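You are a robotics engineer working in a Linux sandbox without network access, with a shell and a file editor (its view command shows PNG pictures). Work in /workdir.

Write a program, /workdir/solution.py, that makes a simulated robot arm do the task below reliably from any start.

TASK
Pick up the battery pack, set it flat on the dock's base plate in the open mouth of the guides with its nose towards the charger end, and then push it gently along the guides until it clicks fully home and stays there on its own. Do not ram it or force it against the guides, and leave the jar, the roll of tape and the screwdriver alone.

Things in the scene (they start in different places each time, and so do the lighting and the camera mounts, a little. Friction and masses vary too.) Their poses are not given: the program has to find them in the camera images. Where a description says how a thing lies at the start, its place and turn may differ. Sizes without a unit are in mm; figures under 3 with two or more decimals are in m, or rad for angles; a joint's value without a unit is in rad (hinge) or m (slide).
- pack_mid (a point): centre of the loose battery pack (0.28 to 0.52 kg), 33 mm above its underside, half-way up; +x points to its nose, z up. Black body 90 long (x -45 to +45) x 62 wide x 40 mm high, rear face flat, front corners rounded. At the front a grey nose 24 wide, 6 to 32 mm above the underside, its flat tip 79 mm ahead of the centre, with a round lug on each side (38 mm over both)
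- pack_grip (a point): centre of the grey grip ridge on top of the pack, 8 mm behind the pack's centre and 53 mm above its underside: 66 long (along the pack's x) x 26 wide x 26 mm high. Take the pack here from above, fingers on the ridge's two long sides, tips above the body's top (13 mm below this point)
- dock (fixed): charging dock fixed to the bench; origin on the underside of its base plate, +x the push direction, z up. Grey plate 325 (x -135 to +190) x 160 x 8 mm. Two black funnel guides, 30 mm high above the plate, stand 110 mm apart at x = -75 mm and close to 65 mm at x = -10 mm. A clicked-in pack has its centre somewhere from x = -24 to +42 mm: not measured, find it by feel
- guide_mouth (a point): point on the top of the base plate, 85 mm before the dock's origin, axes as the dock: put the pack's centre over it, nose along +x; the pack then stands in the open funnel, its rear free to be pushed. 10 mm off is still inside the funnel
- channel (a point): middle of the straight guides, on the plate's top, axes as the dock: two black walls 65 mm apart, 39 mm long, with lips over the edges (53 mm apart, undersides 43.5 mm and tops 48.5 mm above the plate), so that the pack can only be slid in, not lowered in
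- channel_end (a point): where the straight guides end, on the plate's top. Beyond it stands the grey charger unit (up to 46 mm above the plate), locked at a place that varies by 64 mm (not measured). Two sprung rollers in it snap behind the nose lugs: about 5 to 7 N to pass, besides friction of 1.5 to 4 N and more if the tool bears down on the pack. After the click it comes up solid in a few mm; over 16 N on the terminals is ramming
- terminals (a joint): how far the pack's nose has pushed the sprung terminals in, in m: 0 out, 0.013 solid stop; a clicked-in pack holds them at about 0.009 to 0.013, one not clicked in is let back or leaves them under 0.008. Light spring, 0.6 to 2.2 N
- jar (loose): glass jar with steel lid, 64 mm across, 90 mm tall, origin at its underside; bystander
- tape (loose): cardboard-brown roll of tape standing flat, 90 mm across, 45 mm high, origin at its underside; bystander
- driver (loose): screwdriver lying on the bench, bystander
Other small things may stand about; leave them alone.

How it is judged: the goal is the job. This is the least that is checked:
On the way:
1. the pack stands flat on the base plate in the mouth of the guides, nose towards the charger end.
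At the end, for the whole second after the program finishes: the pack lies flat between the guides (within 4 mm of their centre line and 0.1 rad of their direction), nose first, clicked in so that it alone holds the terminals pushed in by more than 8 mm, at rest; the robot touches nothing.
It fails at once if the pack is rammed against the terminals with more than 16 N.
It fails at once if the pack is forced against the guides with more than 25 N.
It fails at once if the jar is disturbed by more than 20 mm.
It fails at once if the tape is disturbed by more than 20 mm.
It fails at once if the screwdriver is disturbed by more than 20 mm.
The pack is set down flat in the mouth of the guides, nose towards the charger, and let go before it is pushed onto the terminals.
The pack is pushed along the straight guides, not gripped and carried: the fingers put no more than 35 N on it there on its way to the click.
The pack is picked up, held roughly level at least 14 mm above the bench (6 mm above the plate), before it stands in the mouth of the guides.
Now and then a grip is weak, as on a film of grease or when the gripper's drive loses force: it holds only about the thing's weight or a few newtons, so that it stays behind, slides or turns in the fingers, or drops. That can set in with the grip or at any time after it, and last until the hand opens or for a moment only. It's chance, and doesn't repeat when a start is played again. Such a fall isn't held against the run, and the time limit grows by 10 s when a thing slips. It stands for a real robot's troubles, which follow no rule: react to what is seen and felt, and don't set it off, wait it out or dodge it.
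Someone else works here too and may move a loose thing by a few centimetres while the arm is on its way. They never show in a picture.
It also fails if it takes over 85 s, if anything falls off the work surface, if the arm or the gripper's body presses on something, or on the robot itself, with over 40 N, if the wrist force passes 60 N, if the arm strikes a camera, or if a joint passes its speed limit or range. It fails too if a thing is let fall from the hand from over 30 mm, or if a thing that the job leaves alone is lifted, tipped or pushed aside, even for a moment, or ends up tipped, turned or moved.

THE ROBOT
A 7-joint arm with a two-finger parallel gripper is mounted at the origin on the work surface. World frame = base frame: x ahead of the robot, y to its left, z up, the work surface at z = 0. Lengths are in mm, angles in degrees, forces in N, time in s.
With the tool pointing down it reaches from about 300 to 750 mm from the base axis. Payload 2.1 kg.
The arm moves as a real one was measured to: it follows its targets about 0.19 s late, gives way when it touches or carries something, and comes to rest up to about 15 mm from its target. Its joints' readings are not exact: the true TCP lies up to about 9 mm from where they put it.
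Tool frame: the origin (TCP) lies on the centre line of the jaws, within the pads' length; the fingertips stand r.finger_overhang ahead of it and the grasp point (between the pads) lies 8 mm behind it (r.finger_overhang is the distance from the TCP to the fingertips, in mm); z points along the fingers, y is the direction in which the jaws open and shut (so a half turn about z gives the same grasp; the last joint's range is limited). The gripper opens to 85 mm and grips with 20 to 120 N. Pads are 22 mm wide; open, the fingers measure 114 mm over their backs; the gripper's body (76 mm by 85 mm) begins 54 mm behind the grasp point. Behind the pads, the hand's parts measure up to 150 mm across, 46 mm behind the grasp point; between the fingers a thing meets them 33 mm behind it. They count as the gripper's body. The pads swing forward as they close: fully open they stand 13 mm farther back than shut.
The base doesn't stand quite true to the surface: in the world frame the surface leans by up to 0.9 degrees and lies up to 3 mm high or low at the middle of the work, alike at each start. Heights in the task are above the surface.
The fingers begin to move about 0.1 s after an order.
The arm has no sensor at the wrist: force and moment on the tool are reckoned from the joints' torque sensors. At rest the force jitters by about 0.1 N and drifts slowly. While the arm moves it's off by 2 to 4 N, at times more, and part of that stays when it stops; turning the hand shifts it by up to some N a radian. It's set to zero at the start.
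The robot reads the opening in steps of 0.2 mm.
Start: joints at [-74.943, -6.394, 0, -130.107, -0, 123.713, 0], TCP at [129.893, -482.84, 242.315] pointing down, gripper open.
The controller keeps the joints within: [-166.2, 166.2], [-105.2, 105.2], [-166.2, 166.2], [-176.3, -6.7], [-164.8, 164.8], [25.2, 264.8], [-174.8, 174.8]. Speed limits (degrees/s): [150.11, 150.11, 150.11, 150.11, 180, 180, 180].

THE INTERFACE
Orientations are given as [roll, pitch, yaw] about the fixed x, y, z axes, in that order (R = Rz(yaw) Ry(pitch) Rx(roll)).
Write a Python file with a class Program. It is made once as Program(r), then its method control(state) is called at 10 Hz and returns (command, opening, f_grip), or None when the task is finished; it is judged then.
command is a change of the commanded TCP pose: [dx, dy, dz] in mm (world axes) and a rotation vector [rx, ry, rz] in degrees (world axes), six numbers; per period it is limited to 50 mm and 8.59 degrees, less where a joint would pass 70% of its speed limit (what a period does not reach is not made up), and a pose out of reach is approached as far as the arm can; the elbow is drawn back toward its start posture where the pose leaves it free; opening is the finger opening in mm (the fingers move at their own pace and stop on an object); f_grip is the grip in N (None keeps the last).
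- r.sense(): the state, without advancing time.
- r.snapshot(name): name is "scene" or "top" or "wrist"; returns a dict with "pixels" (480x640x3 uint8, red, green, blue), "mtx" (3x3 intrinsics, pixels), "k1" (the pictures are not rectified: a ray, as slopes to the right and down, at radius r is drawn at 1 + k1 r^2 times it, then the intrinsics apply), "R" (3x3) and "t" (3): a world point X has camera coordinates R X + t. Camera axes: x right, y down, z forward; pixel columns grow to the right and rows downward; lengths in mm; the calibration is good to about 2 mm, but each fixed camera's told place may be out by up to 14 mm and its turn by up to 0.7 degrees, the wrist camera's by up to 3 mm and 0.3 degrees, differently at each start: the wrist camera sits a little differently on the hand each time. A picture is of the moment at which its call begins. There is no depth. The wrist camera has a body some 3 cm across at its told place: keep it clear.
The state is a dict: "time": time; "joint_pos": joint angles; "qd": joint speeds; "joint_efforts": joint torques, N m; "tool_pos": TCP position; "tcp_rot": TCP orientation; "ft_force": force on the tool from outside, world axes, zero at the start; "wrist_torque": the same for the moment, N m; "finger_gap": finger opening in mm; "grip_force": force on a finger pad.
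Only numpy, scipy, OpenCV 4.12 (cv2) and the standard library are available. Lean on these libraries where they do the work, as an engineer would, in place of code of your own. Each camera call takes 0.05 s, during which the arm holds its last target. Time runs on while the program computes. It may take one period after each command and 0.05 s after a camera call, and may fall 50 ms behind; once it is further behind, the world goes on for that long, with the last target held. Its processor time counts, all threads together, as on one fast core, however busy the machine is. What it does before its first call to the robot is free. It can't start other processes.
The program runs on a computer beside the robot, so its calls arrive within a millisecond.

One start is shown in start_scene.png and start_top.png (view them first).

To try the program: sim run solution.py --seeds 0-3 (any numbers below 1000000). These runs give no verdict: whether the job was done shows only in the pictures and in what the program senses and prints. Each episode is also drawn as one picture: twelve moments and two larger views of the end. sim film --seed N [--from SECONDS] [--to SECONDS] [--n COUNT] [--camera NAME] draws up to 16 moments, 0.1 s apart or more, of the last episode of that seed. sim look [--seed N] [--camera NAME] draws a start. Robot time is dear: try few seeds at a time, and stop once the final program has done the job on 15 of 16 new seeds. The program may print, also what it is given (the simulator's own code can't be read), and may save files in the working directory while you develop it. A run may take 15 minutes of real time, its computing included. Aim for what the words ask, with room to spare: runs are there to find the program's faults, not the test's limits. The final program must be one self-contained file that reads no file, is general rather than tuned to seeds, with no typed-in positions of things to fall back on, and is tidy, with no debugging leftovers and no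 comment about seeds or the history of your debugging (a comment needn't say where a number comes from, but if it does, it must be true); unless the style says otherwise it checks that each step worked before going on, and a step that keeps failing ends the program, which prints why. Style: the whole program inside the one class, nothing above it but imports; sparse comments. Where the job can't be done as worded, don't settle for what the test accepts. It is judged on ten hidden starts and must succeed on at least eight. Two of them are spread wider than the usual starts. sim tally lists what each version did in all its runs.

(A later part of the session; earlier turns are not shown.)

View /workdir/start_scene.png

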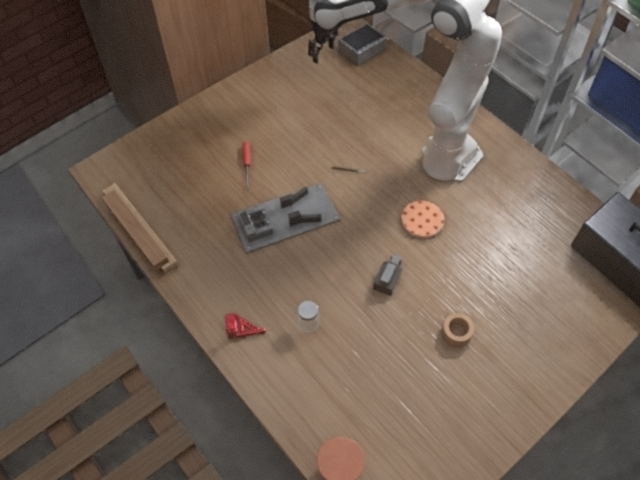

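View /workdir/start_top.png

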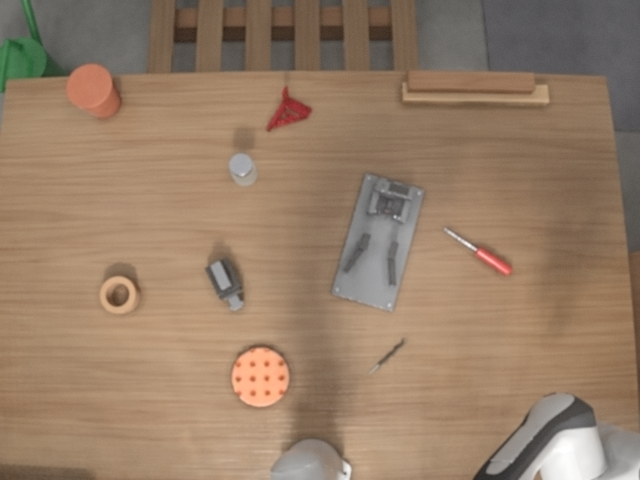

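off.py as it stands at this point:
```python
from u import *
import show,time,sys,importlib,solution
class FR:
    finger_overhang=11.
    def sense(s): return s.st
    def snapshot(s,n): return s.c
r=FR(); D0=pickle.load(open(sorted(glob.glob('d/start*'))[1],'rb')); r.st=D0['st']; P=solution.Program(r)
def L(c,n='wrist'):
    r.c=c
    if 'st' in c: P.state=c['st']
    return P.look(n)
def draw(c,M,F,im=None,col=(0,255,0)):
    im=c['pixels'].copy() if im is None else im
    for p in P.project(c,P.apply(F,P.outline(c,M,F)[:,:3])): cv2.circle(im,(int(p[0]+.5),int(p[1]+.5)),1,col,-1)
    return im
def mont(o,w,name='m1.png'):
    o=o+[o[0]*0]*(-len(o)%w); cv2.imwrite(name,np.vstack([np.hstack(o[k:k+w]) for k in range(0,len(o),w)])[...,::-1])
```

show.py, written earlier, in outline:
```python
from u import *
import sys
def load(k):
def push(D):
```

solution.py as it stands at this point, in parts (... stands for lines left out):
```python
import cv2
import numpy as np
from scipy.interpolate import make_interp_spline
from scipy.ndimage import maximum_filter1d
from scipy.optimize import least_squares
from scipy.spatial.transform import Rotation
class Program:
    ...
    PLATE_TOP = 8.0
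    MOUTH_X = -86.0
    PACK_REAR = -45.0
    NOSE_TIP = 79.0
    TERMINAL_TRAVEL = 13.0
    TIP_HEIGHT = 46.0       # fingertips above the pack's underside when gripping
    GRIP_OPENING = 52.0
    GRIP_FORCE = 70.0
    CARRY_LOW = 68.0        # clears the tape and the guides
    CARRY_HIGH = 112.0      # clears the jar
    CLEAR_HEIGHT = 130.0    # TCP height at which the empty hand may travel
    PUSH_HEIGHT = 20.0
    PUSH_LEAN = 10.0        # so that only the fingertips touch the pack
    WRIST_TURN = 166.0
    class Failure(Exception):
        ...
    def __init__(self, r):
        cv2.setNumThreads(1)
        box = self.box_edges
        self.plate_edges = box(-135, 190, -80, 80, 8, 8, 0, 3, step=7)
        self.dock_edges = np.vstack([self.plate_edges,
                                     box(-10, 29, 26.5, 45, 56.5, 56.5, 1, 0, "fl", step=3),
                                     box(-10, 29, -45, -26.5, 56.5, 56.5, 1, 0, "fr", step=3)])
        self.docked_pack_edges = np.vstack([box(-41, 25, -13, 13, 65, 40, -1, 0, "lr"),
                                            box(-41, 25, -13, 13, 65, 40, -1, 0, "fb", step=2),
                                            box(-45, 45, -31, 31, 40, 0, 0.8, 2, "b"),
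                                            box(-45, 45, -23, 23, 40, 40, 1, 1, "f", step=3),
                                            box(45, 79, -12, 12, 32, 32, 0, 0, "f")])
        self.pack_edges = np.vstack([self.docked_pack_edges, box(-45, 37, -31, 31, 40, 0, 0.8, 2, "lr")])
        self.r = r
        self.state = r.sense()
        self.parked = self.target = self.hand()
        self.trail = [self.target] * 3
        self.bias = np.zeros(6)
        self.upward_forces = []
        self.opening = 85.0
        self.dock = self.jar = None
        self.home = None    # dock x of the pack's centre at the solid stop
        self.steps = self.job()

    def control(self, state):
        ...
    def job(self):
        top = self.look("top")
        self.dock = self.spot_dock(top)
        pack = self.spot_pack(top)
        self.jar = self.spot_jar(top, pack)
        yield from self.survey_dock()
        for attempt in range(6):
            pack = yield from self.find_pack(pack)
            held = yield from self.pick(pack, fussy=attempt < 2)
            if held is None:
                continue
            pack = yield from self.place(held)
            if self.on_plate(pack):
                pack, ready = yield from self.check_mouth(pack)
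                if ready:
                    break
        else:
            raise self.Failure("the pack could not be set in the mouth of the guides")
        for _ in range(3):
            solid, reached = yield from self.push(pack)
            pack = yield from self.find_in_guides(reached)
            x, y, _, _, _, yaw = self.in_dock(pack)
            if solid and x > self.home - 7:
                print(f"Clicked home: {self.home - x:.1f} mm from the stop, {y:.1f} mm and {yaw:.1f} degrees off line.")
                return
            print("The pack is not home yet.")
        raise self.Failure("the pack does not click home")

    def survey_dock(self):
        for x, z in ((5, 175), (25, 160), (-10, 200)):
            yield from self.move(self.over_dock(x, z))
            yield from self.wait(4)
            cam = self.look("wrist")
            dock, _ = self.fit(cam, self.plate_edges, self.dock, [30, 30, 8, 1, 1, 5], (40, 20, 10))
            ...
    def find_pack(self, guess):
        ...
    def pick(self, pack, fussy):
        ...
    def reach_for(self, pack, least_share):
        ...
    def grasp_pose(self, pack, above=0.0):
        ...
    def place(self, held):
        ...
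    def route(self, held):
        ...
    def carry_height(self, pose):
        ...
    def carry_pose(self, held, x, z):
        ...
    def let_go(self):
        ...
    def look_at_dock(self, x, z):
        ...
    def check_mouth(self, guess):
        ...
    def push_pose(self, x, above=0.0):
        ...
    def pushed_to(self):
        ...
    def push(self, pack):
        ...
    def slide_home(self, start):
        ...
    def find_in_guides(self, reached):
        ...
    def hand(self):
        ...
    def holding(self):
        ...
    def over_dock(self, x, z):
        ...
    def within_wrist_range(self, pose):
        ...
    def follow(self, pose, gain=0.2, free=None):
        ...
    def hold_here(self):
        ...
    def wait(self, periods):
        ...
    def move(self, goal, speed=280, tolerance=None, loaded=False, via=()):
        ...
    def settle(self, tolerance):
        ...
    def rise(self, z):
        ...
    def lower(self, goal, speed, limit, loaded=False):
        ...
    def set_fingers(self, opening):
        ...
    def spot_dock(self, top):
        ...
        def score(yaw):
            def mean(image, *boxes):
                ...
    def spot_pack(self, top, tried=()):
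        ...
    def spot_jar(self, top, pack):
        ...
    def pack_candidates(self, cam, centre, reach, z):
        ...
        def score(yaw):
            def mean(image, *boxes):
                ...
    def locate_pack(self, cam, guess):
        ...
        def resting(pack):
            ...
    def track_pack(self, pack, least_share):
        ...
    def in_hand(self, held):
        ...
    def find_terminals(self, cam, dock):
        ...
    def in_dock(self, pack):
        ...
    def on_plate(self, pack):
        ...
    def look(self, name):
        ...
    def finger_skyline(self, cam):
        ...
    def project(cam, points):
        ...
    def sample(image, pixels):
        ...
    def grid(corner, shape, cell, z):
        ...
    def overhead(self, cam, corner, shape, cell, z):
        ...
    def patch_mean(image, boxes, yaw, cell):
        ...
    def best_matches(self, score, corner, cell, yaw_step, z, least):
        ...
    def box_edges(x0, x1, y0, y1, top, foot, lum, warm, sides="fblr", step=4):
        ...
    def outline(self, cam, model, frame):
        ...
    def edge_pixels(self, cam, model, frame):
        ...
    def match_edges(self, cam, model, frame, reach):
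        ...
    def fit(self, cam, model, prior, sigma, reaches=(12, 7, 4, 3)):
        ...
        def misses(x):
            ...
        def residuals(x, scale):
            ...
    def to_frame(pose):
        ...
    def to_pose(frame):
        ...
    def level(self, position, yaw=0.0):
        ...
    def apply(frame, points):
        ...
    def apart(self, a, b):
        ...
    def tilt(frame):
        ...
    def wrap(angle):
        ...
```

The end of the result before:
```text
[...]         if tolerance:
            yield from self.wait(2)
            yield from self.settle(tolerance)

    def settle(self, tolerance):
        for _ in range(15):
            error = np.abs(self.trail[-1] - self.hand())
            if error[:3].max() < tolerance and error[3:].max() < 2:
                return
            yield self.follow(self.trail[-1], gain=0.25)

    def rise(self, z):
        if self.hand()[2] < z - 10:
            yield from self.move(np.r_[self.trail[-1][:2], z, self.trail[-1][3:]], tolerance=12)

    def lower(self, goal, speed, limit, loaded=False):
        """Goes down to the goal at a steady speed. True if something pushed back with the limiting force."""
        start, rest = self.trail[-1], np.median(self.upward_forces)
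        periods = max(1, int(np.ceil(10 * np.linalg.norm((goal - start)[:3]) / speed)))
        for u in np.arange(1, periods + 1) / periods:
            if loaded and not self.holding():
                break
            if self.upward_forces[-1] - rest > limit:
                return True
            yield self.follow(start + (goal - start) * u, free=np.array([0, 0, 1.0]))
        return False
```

```bash
cd /workdir; sim run solution.py --seeds 5000-5007 | grep -v drawn
```

```text
seed 5000: ran (34.71 s, 1.91 s of it while the program computed)
  peaks (forces smoothed over 0.04 s; joint_speed as a share of its limit): {'wrist_N': 7.9, 'joint_speed': 0.38}; upsets: ['pack was moved 32 mm at 4.9 s']
  printed:
    Clicked home: 2.2 mm from the stop, -0.2 mm and 0.5 degrees off line.
seed 5001: ran (52.57 s, 2.82 s of it while the program computed)
  peaks (forces smoothed over 0.04 s; joint_speed as a share of its limit): {'wrist_N': 8.32, 'joint_speed': 0.38}
  printed:
    The pack slips in the fingers; gripping it afresh.
    The pack slips in the fingers; gripping it afresh.
    Clicked home: 2.2 mm from the stop, -0.4 mm and -0.1 degrees off line.
seed 5002: ran (40.1 s, 2.3 s of it while the program computed)
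  peaks (forces smoothed over 0.04 s; joint_speed as a share of its limit): {'wrist_N': 6.42, 'joint_speed': 0.42}; upsets: ['pack was moved 31 mm at 6.3 s']
  printed:
    Clicked home: -5.2 mm from the stop, 1.0 mm and 0.1 degrees off line.
seed 5003: ran (40.16 s, 1.66 s of it while the program computed)
  peaks (forces smoothed over 0.04 s; joint_speed as a share of its limit): {'wrist_N': 6.89, 'joint_speed': 0.51}; upsets: ['pack was moved 25 mm at 6.8 s']
  printed:
    Clicked home: -2.1 mm from the stop, -0.9 mm and 0.2 degrees off line.
seed 5004: ran (37.29 s, 1.89 s of it while the program computed)
  peaks (forces smoothed over 0.04 s; joint_speed as a share of its limit): {'wrist_N': 8.05, 'joint_speed': 0.39}
  printed:
    Clicked home: 1.6 mm from the stop, 0.2 mm and 0.2 degrees off line.
seed 5005: ran (38.83 s, 1.93 s of it while the program computed)
  peaks (forces smoothed over 0.04 s; joint_speed as a share of its limit): {'wrist_N': 8.63, 'joint_speed': 0.49}
  printed:
    Clicked home: 2.5 mm from the stop, -0.9 mm and 0.2 degrees off line.
seed 5006: ran (41.54 s, 2.14 s of it while the program computed)
  peaks (forces smoothed over 0.04 s; joint_speed as a share of its limit): {'wrist_N': 7.79, 'joint_speed': 0.37}
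  printed:
    Clicked home: 3.0 mm from the stop, -0.4 mm and 0.6 degrees off line.
seed 5007: ran (37.05 s, 1.95 s of it while the program computed)
  peaks (forces smoothed over 0.04 s; joint_speed as a share of its limit): {'wrist_N': 8.1, 'joint_speed': 0.36}
  printed:
    Clicked home: 2.1 mm from the stop, 0.3 mm and -0.0 degrees off line.
8 run
```

```bash
cd /workdir; cat solution.py dbg_tail.py > dbg.py; sim run dbg.py --seeds 5001-5003 | grep -v drawn | tee o.txt; python3 - <<'E'
import re,show,numpy as np,cv2
ks=re.findall(r'run (\d{13})',open('o.txt').read()); o=[]
for k in ks:
    D=show.load(k); n=len(D['ims'])
    print(k); print('\n'.join(t[:160] for t in D['txt'] if t.split()[1]=='fit' and t.split()[3] in('138','172')))
    D['ims']=[im if i in(1,n-1) else None for i,im in enumerate(D['ims'])]
    for i in (1,n-1):
        E=dict(ims=[D['ims'][i]],fits=[(0,)+f[1:] for f in D['fits'] if f[0]==i and len(f[1])!=138]); show.pics(E,'t.png'); o.append(cv2.imread('t.png')[:,150:550])
cv2.imwrite('m1.png',cv2.resize(np.vstack([np.hstack(o[0::2]),np.hstack(o[1::2])]),None,fx=1.7,fy=1.7))
E
```

View /workdir/m1.png

```text
seed 5001: ran (43.29 s, 2.49 s of it while the program computed)
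  peaks (forces smoothed over 0.04 s; joint_speed as a share of its limit): {'wrist_N': 8.47, 'joint_speed': 0.39}
  printed:
    The pack slips in the fingers; gripping it afresh.
    Clicked home: 2.5 mm from the stop, -0.6 mm and 0.1 degrees off line.
    run 1799216400748 ['27.2 RES mouth [-83.5  -1.9   7.6   0.3  -0.6   0.6] True', '39.1 RES slide True to_go 0.9', '41.9 RES end [-16.9  -0.6   8.    0.   -0.    0.1] rel home -2.5 (home -14.4)']
seed 5002: ran (39.93 s, 2.33 s of it while the program computed)
  peaks (forces smoothed over 0.04 s; joint_speed as a share of its limit): {'wrist_N': 6.68, 'joint_speed': 0.42}; upsets: ['pack was moved 31 mm at 6.3 s']
  printed:
    Clicked home: -5.0 mm from the stop, 0.9 mm and 0.2 degrees off line.
    run 1799216392237 ['21.1 RES mouth [-82.   -2.   10.9   0.    2.9   0.5] True', '35.8 RES slide True to_go -6.5', '38.4 RES end [32.2  0.9  8.   0.   0.1  0.2] rel home 5.0 (home 27.3)']
seed 5003: ran (40.96 s, 2.16 s of it while the program computed)
  peaks (forces smoothed over 0.04 s; joint_speed as a share of its limit): {'wrist_N': 6.93, 'joint_speed': 0.51}; upsets: ['pack was moved 25 mm at 7.3 s']
  printed:
    Clicked home: -2.2 mm from the stop, -0.8 mm and 0.2 degrees off line.
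    run 1799216389978 ['22.3 RES mouth [-82.1  -1.9  10.6   1.1   2.7  -1.3] True', '36.8 RES slide True to_go -3.1', '39.4 RES end [26.2 -0.8  7.9  0.   0.   0.2] rel home 2.2 (home 24.0)']
3 run
1799216400748
0.0   fit 0 138 [552.   16.7  -0.    0.    0.   -5.9] 1.0 hand [-371.9  537.4 -242.    -0.1   -0.    69. ] dock None
4.2   fit 1 138 [557.3  12.   -2.8  -0.   -0.6  -5.6] 1.0 hand [   2.9   -7.  -176.9   -0.7   -0.3    0.5] dock [ 5.8 -4.1 -2.8 -0.  -0.6  0.3]
4.2   fit 1 172 [557.6  12.2  -2.2  -1.2  -0.4  -5.6] 0.88 hand [   3.1   -6.8 -176.3   -1.9   -0.1    0.5] dock [ 6.1 -3.9 -2.2 -1.2 -0.4  0.3]
27.2   fit 14 172 [556.5  13.3  -2.9  -1.   -0.4  -5.5] 0.91 hand [  43.7   -4.9 -137.2   -1.7    0.6   -0.2] dock [-1.2  1.  -0.7  0.2  0.   0.1]
41.9   fit 15 172 [557.3  11.4  -2.1  -1.3  -0.6  -5.7] 0.76 hand [  -6.1   -1.3 -172.5   -0.5    0.5    0.2] dock [ 1.  -1.9  0.8 -0.3 -0.3 -0.2]
1799216392237
0.0   fit 0 138 [613.9 -70.1   0.    0.   -0.  -20.3] 0.98 hand [-272.   574.6 -241.8   -0.1   -0.1   54.7] dock None
4.0   fit 1 138 [608.  -89.   -2.1  -0.   -0.6 -19.8] 0.64 hand [  -4.9  -22.7 -175.3   -0.7    0.2    0.6] dock [  1.  -19.7  -2.1  -0.   -0.6   0.4]
4.0   fit 1 172 [607.7 -88.8  -2.8  -0.2  -1.  -19.8] 0.52 hand [  -5.3  -22.6 -176.    -0.9   -0.2    0.6] dock [  0.6 -19.7  -2.8  -0.2  -1.    0.4]
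4.9   fit 2 138 [607.7 -89.3  -2.4  -0.1  -0.6 -19.8] 0.64 hand [ -24.2  -16.7 -160.1    0.2    0.1    1. ] dock [  0.8 -20.1  -2.4  -0.1  -0.6   0.4]
4.9   fit 2 172 [607.3 -89.1  -2.7  -0.7  -1.1 -19.8] 0.52 hand [ -24.6  -16.6 -160.5   -0.4   -0.3    0.9] dock [  0.4 -20.1  -2.7  -0.7  -1.1   0.4]
5.8   fit 3 138 [607.9 -91.2   4.6   1.2  -4.2 -20.6] 0.64 hand [   0.3  -21.5 -204.1    1.6   -3.2    0.1] dock [  1.7 -21.8   4.6   1.2  -4.2  -0.3]
5.8   fit 3 172 [607.1 -90.9   3.5   0.3  -5.1 -20.8] 0.68 hand [  -0.5  -21.5 -205.1    0.7   -4.2   -0.1] dock [  0.9 -21.8   3.5   0.3  -5.1  -0.5]
21.1   fit 12 172 [607.  -88.4  -0.9  -0.1  -4.  -20.3] 0.67 hand [  51.2   -1.4 -140.3   -0.8   -3.2    0.7] dock [-1.4  2.3 -4.3 -0.4  1.1  0.5]
38.4   fit 13 172 [606.7 -89.7  -2.1  -0.2  -2.7 -20.3] 0.88 hand [   4.     4.4 -185.2    0.7   -1.4    0.5] dock [ 0.1 -1.4 -1.2 -0.1  1.3  0. ]
1799216389978
0.0   fit 0 138 [604.7 -85.    0.   -0.   -0.  -15.9] 0.8 hand [-260.   561.8 -241.8   -0.1   -0.1   59.1] dock None
4.2   fit 1 138 [602.2 -92.5   0.1  -0.1  -0.7 -15.8] 0.63 hand [  -6.5  -11.2 -173.3   -0.7    0.2    0.4] dock [-0.3 -7.9  0.1 -0.1 -0.7  0.1]
4.2   fit 1 172 [602.2 -92.3   0.1  -0.9  -0.9 -15.8] 0.54 hand [  -6.6  -11.  -173.3   -1.6   -0.1    0.4] dock [-0.3 -7.7  0.1 -0.9 -0.9  0.1]
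5.1   fit 2 138 [602.1 -92.8  -0.   -0.3  -0.7 -15.8] 0.64 hand [ -24.8   -6.2 -157.8   -0.1   -0.     0.7] dock [-0.3 -8.2 -0.  -0.3 -0.7  0.1]
5.1   fit 2 172 [601.9 -92.5  -0.2  -0.9  -1.  -15.8] 0.52 hand [ -25.    -6.  -158.    -0.8   -0.3    0.7] dock [-0.6 -7.9 -0.2 -0.9 -1.   0.1]
6.0   fit 3 138 [602.3 -94.4   5.4  -0.   -3.5 -16.4] 0.59 hand [  -1.1   -8.1 -203.2    0.4   -2.6   -0.1] dock [ 0.4 -9.7  5.4 -0.  -3.5 -0.5]
6.0   fit 3 172 [602.1 -93.9   4.3  -1.9  -4.9 -16.9] 0.69 hand [  -1.5   -7.7 -204.4   -1.5   -4.    -0.6] dock [-0.  -9.3  4.2 -1.9 -4.9 -1.1]
22.3   fit 12 172 [601.6 -92.    1.1  -1.5  -3.8 -15.9] 0.74 hand [  50.6   -6.5 -138.9   -2.1   -3.     1.2] dock [-1.3  1.8 -3.   0.5  1.1  1.1]
39.4   fit 13 172 [601.7 -93.1   0.9  -1.3  -2.1 -16. ] 0.82 hand [   4.    -0.9 -183.7   -0.4   -0.9    0.4] dock [ 0.4 -1.1 -0.3  0.2  1.7 -0. ]
```

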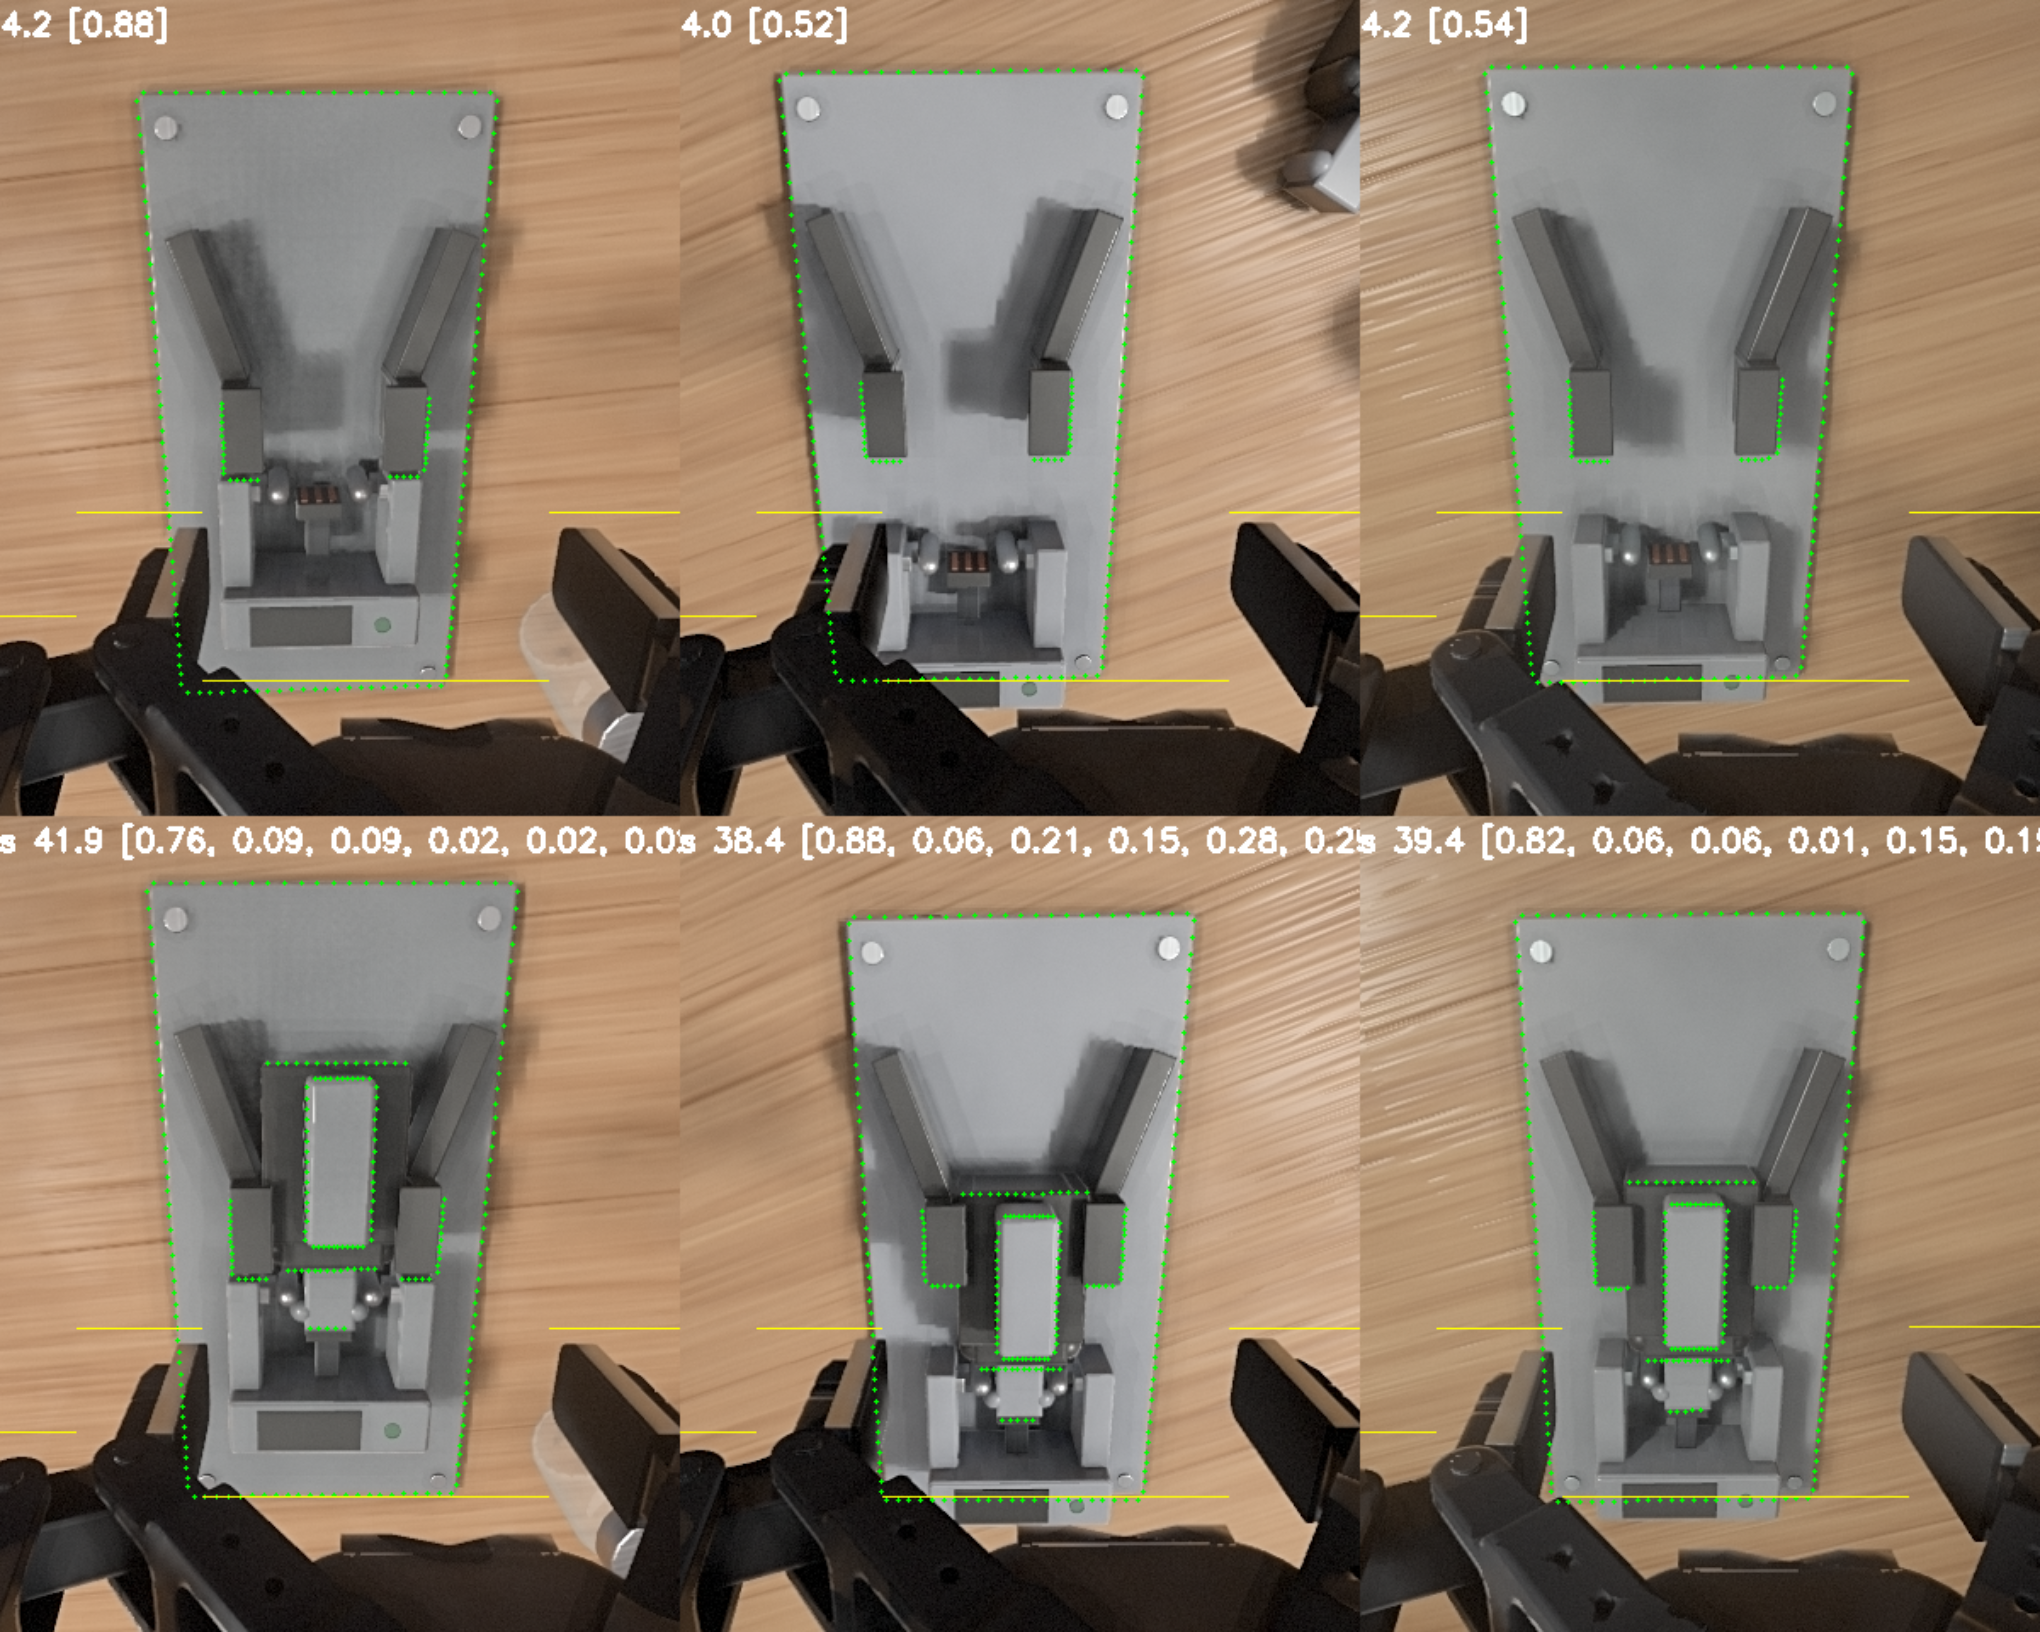

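```bash
cd /workdir; python3 - <<'E'
s=open('solution.py').read()
a='''        self.plate_edges = box(-135, 190, -80, 80, 8, 8, 0, 3, step=7)
'''
assert a in s
s=s.replace(a,'''        self.plate_edges = np.vstack([box(-135, 190, -80, 80, 8, 8, 0, 3, "blr", step=7),
                                      box(-135, 190, 64, 80, 8, 8, 0, 3, "f", step=3),  # the charger hides the middle
                                      box(-135, 190, -80, -64, 8, 8, 0, 3, "f", step=3)])
''')
open('solution.py','w').write(s)
E
cat > t9.py <<'E'
from off import *
R=[]
for f in sorted(glob.glob('d/run_*'))[1:]:
    D=pickle.load(open(f,'rb')); top=L(D['ims'][0],'top'); d0=P.spot_dock(top)
    for im in D['ims']:
        if im['phase']!='survey_dock': continue
        c=L(im); F,q=P.fit(c,P.plate_edges,d0,[30,30,8,1,1,5],(40,20,10)); F1,q1=P.fit(c,P.plate_edges,F,[10,10,8,3,3,3],(6,3,3)); F2,q2=P.fit(c,P.dock_edges,F,[10,10,8,1.5,1.5,3],(8,4,3))
        e,fo,ac,m=P.match_edges(c,P.dock_edges[len(P.plate_edges):],F1,5); px,_=P.edge_pixels(c,e,F1); r=((fo-px)*ac).sum(1)
        res=[np.median(r[m&k]) if (m&k).any() else np.nan for k in (e[:,3]>0,e[:,4]>0,e[:,4]<0)]; R.append(res)
        print(f[-10:-4],P.to_pose(F1),round(q1,2),P.to_pose(F2)[2:5],round(q2,2),np.array(res),round(P.find_terminals(c,F1)-66,1),round(P.find_terminals(c,F2)-66,1))
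print(np.nanmedian(R,0))
E
python3 t9.py; python3 - <<'E'
import show
D=show.load('400748')
print([(f[0],round(float(f[4]),2)) for f in D['fits'] if 4<f[0]<9])
print('\n'.join(t[:150] for t in D['txt'] if t.split()[1] in('let_go',) or t.split()[1:3] in(['fit','5'],)))
print([t[:150] for t in D['txt'] if t.split()[1:3]==['fit','6']][:1],[t[:150] for t in D['txt'] if t.split()[1:3]==['fit','7']][:1])
D['ims']=D['ims'][:9]; show.pics(D)
E
```

View /workdir/m1.png

```text
081820 [697.51 -51.62   0.49  -1.01  -0.85   7.04] 1.0 [-0.29 -0.83 -1.2 ] 0.99 [-2.  -0.5 -0.5] 13.3 14.0
101734 [595.16 -33.69  -4.48  -0.05  -1.01 -22.62] 1.0 [-5.16 -0.49 -1.25] 0.97 [-1.5  0.5 -1. ] 34.9 35.5
102188 [ 535.73 -144.98    1.58   -0.38   -0.91   -5.63] 1.0 [ 1.22 -0.19 -1.12] 0.7 [-3.   -0.75 -2.  ] 23.9 24.3
108288 [ 651.96 -191.6    -0.73   -0.57   -0.91  -22.62] 1.0 [-1.06 -0.37 -0.95] 0.84 [-1.   -0.75 -0.5 ] -4.8 -4.5
704745 [594.91 -33.74  -4.44   0.25  -1.02 -22.62] 1.0 [-4.98 -0.5  -1.2 ] 1.0 [-1.25  1.   -1.5 ] 35.0 35.6
707982 [ 651.99 -191.5    -0.83   -0.81   -0.83  -22.57] 1.0 [-1.63 -0.36 -1.09] 0.84 [-3.   -1.25  0.25] -4.8 -4.0
709985 [ 535.72 -144.88    1.93   -0.89   -0.97   -5.65] 1.0 [ 1.16 -0.16 -1.12] 0.7 [-3.   -1.75 -1.5 ] 23.8 24.5
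712143 [ 625.11 -166.73   -1.37   -0.59   -0.83  -15.92] 1.0 [-1.55 -0.3  -1.06] 0.85 [-1.75 -0.5  -0.5 ] -18.9 -18.7
809656 [561.04 -37.27  -0.03  -0.56  -0.99 -17.72] 0.96 [-0.72 -0.55 -1.21] 0.97 [-1.75  0.   -0.5 ] 29.1 29.7
812063 [ 617.82 -151.82    1.8    -0.47   -0.99  -12.73] 1.0 [ 0.77 -0.73 -1.25] 1.0 [-2.   0.  -1.5] 21.8 22.7
812495 [674.98  45.5    0.01  -0.29  -1.04   1.26] 1.0 [ 0.14 -0.84 -0.64] 0.91 [ 2.   0.5 -1.5] -15.2 -15.5
990543 [ 591.49 -267.86   -1.23   -0.65   -0.88  -20.48] 1.0 [-1.97 -0.6  -0.9 ] 0.97 [-2.  -0.5 -0.5] 5.3 6.0
999999 [560.98 -37.32  -0.1   -0.21  -1.01 -17.7 ] 1.0 [-0.69 -0.56 -1.2 ] 0.97 [-1.75  0.5  -1.  ] 29.3 29.9
014444 [556.71 -55.78  -0.65  -0.74  -0.82   1.14] 1.0 [-0.96 -0.47 -0.88] 0.89 [-1.5 -0.5  0.5] -19.3 -19.0
118005 [522.73 -70.45  -1.44  -0.61  -0.51  -4.23] 1.0 [-1.   -0.53 -0.4 ] 0.95 [0.75 0.   1.  ] -17.3 -17.6
122346 [ 573.51 -138.57    0.46   -0.69   -1.03  -19.21] 1.0 [-0.28 -0.83 -1.47] 0.93 [-2.   -1.25 -1.  ] 30.2 30.8
122956 [582.86 -13.77  -2.24  -0.63  -1.15 -18.37] 1.0 [-2.96 -0.16 -1.59] 0.94 [-2.25 -1.    0.  ] 6.2 7.0
141075 [646.71  40.29  -1.92  -0.37  -0.78   8.1 ] 1.0 [-1.75 -0.76 -0.79] 0.73 [-1.5  0.5 -0.5] 12.5 12.4
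194959 [ 535.74 -144.92    1.96   -0.83   -0.9    -5.63] 1.0 [ 1.16 -0.17 -1.09] 0.7 [-3.  -1.5 -1.5] 23.9 24.6
389978 [602.23 -92.49   0.14  -0.23  -0.76 -15.8 ] 1.0 [ 0.03 -0.84 -0.97] 0.73 [-3.    0.25 -1.5 ] 27.1 27.1
389978 [602.05 -92.73  -0.03  -0.45  -0.84 -15.79] 1.0 [-0.23 -0.96 -1.04] 0.73 [-3.   0.  -1.5] 27.0 27.3
389978 [602.46 -93.56   0.77  -0.38  -0.73 -15.84] 1.0 [ 0.41 -1.01 -0.9 ] 0.74 [-3.    0.   -1.25] 27.1 27.5
392237 [607.94 -88.85  -1.92  -0.49  -0.87 -19.86] 1.0 [-2.76 -0.4  -1.07] 0.73 [-3.5 -1.  -1. ] 31.1 31.8
392237 [607.58 -89.2   -2.36  -0.44  -0.9  -19.84] 1.0 [-2.75 -0.65 -1.13] 0.73 [-3.75 -1.25 -1.5 ] 31.1 31.6
392237 [608.22 -89.93  -1.38  -0.8   -0.75 -19.91] 1.0 [-2.11 -0.05 -0.94] 0.73 [-3.  -1.5 -0.5] 31.1 31.6
400748 [557.21  11.97  -2.8    0.18  -0.85  -5.68] 1.0 [-2.27 -1.11 -0.38] 0.92 [ 2.25  1.   -2.5 ] -13.8 -14.4
[-2.  -0.5 -1. ]
[(5, 0.61), (6, 0.96), (6, 0.12), (6, 0.39), (6, 0.15), (6, 0.96), (7, 0.68), (8, 0.62)]
10.5   fit 5 128 [618.5 303.7  -4.3  -1.1  -0.2  62.7] 0.61 hand [ -2.4   1.4 -56.4  -0.7   0.1  -0.3] dock [ 32.1 296.    3.7  -0.3  -1.1  68.3]
11.2 let_go [624.2 307.4  81.1  -0.8  -0.9  62.6] 18.216 [-1.1  2.1 -2. ]
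25.1 let_go [472.4  20.5  60.7   0.   -0.   -4.9] 24.839999999999996 [-4.   1.4  4.1]
['13.3   fit 6 128 [622.4 301.1  -5.2  -0.8  -0.7  62.3] 0.96 hand [ -29.3   -0.5 -182.     0.    -0.    -0.9] dock [ 36.2 293.8   2.8   0.   -1.7  67.9'] ['14.3   fit 7 128 [620.9 302.4  -4.9  -1.   -0.6  62.5] 0.68 hand [  3.    0.6 -96.4  -1.1  -1.8   0.5] dock [ 34.6 295.    3.1  -0.2  -1.6  68.1]']
```

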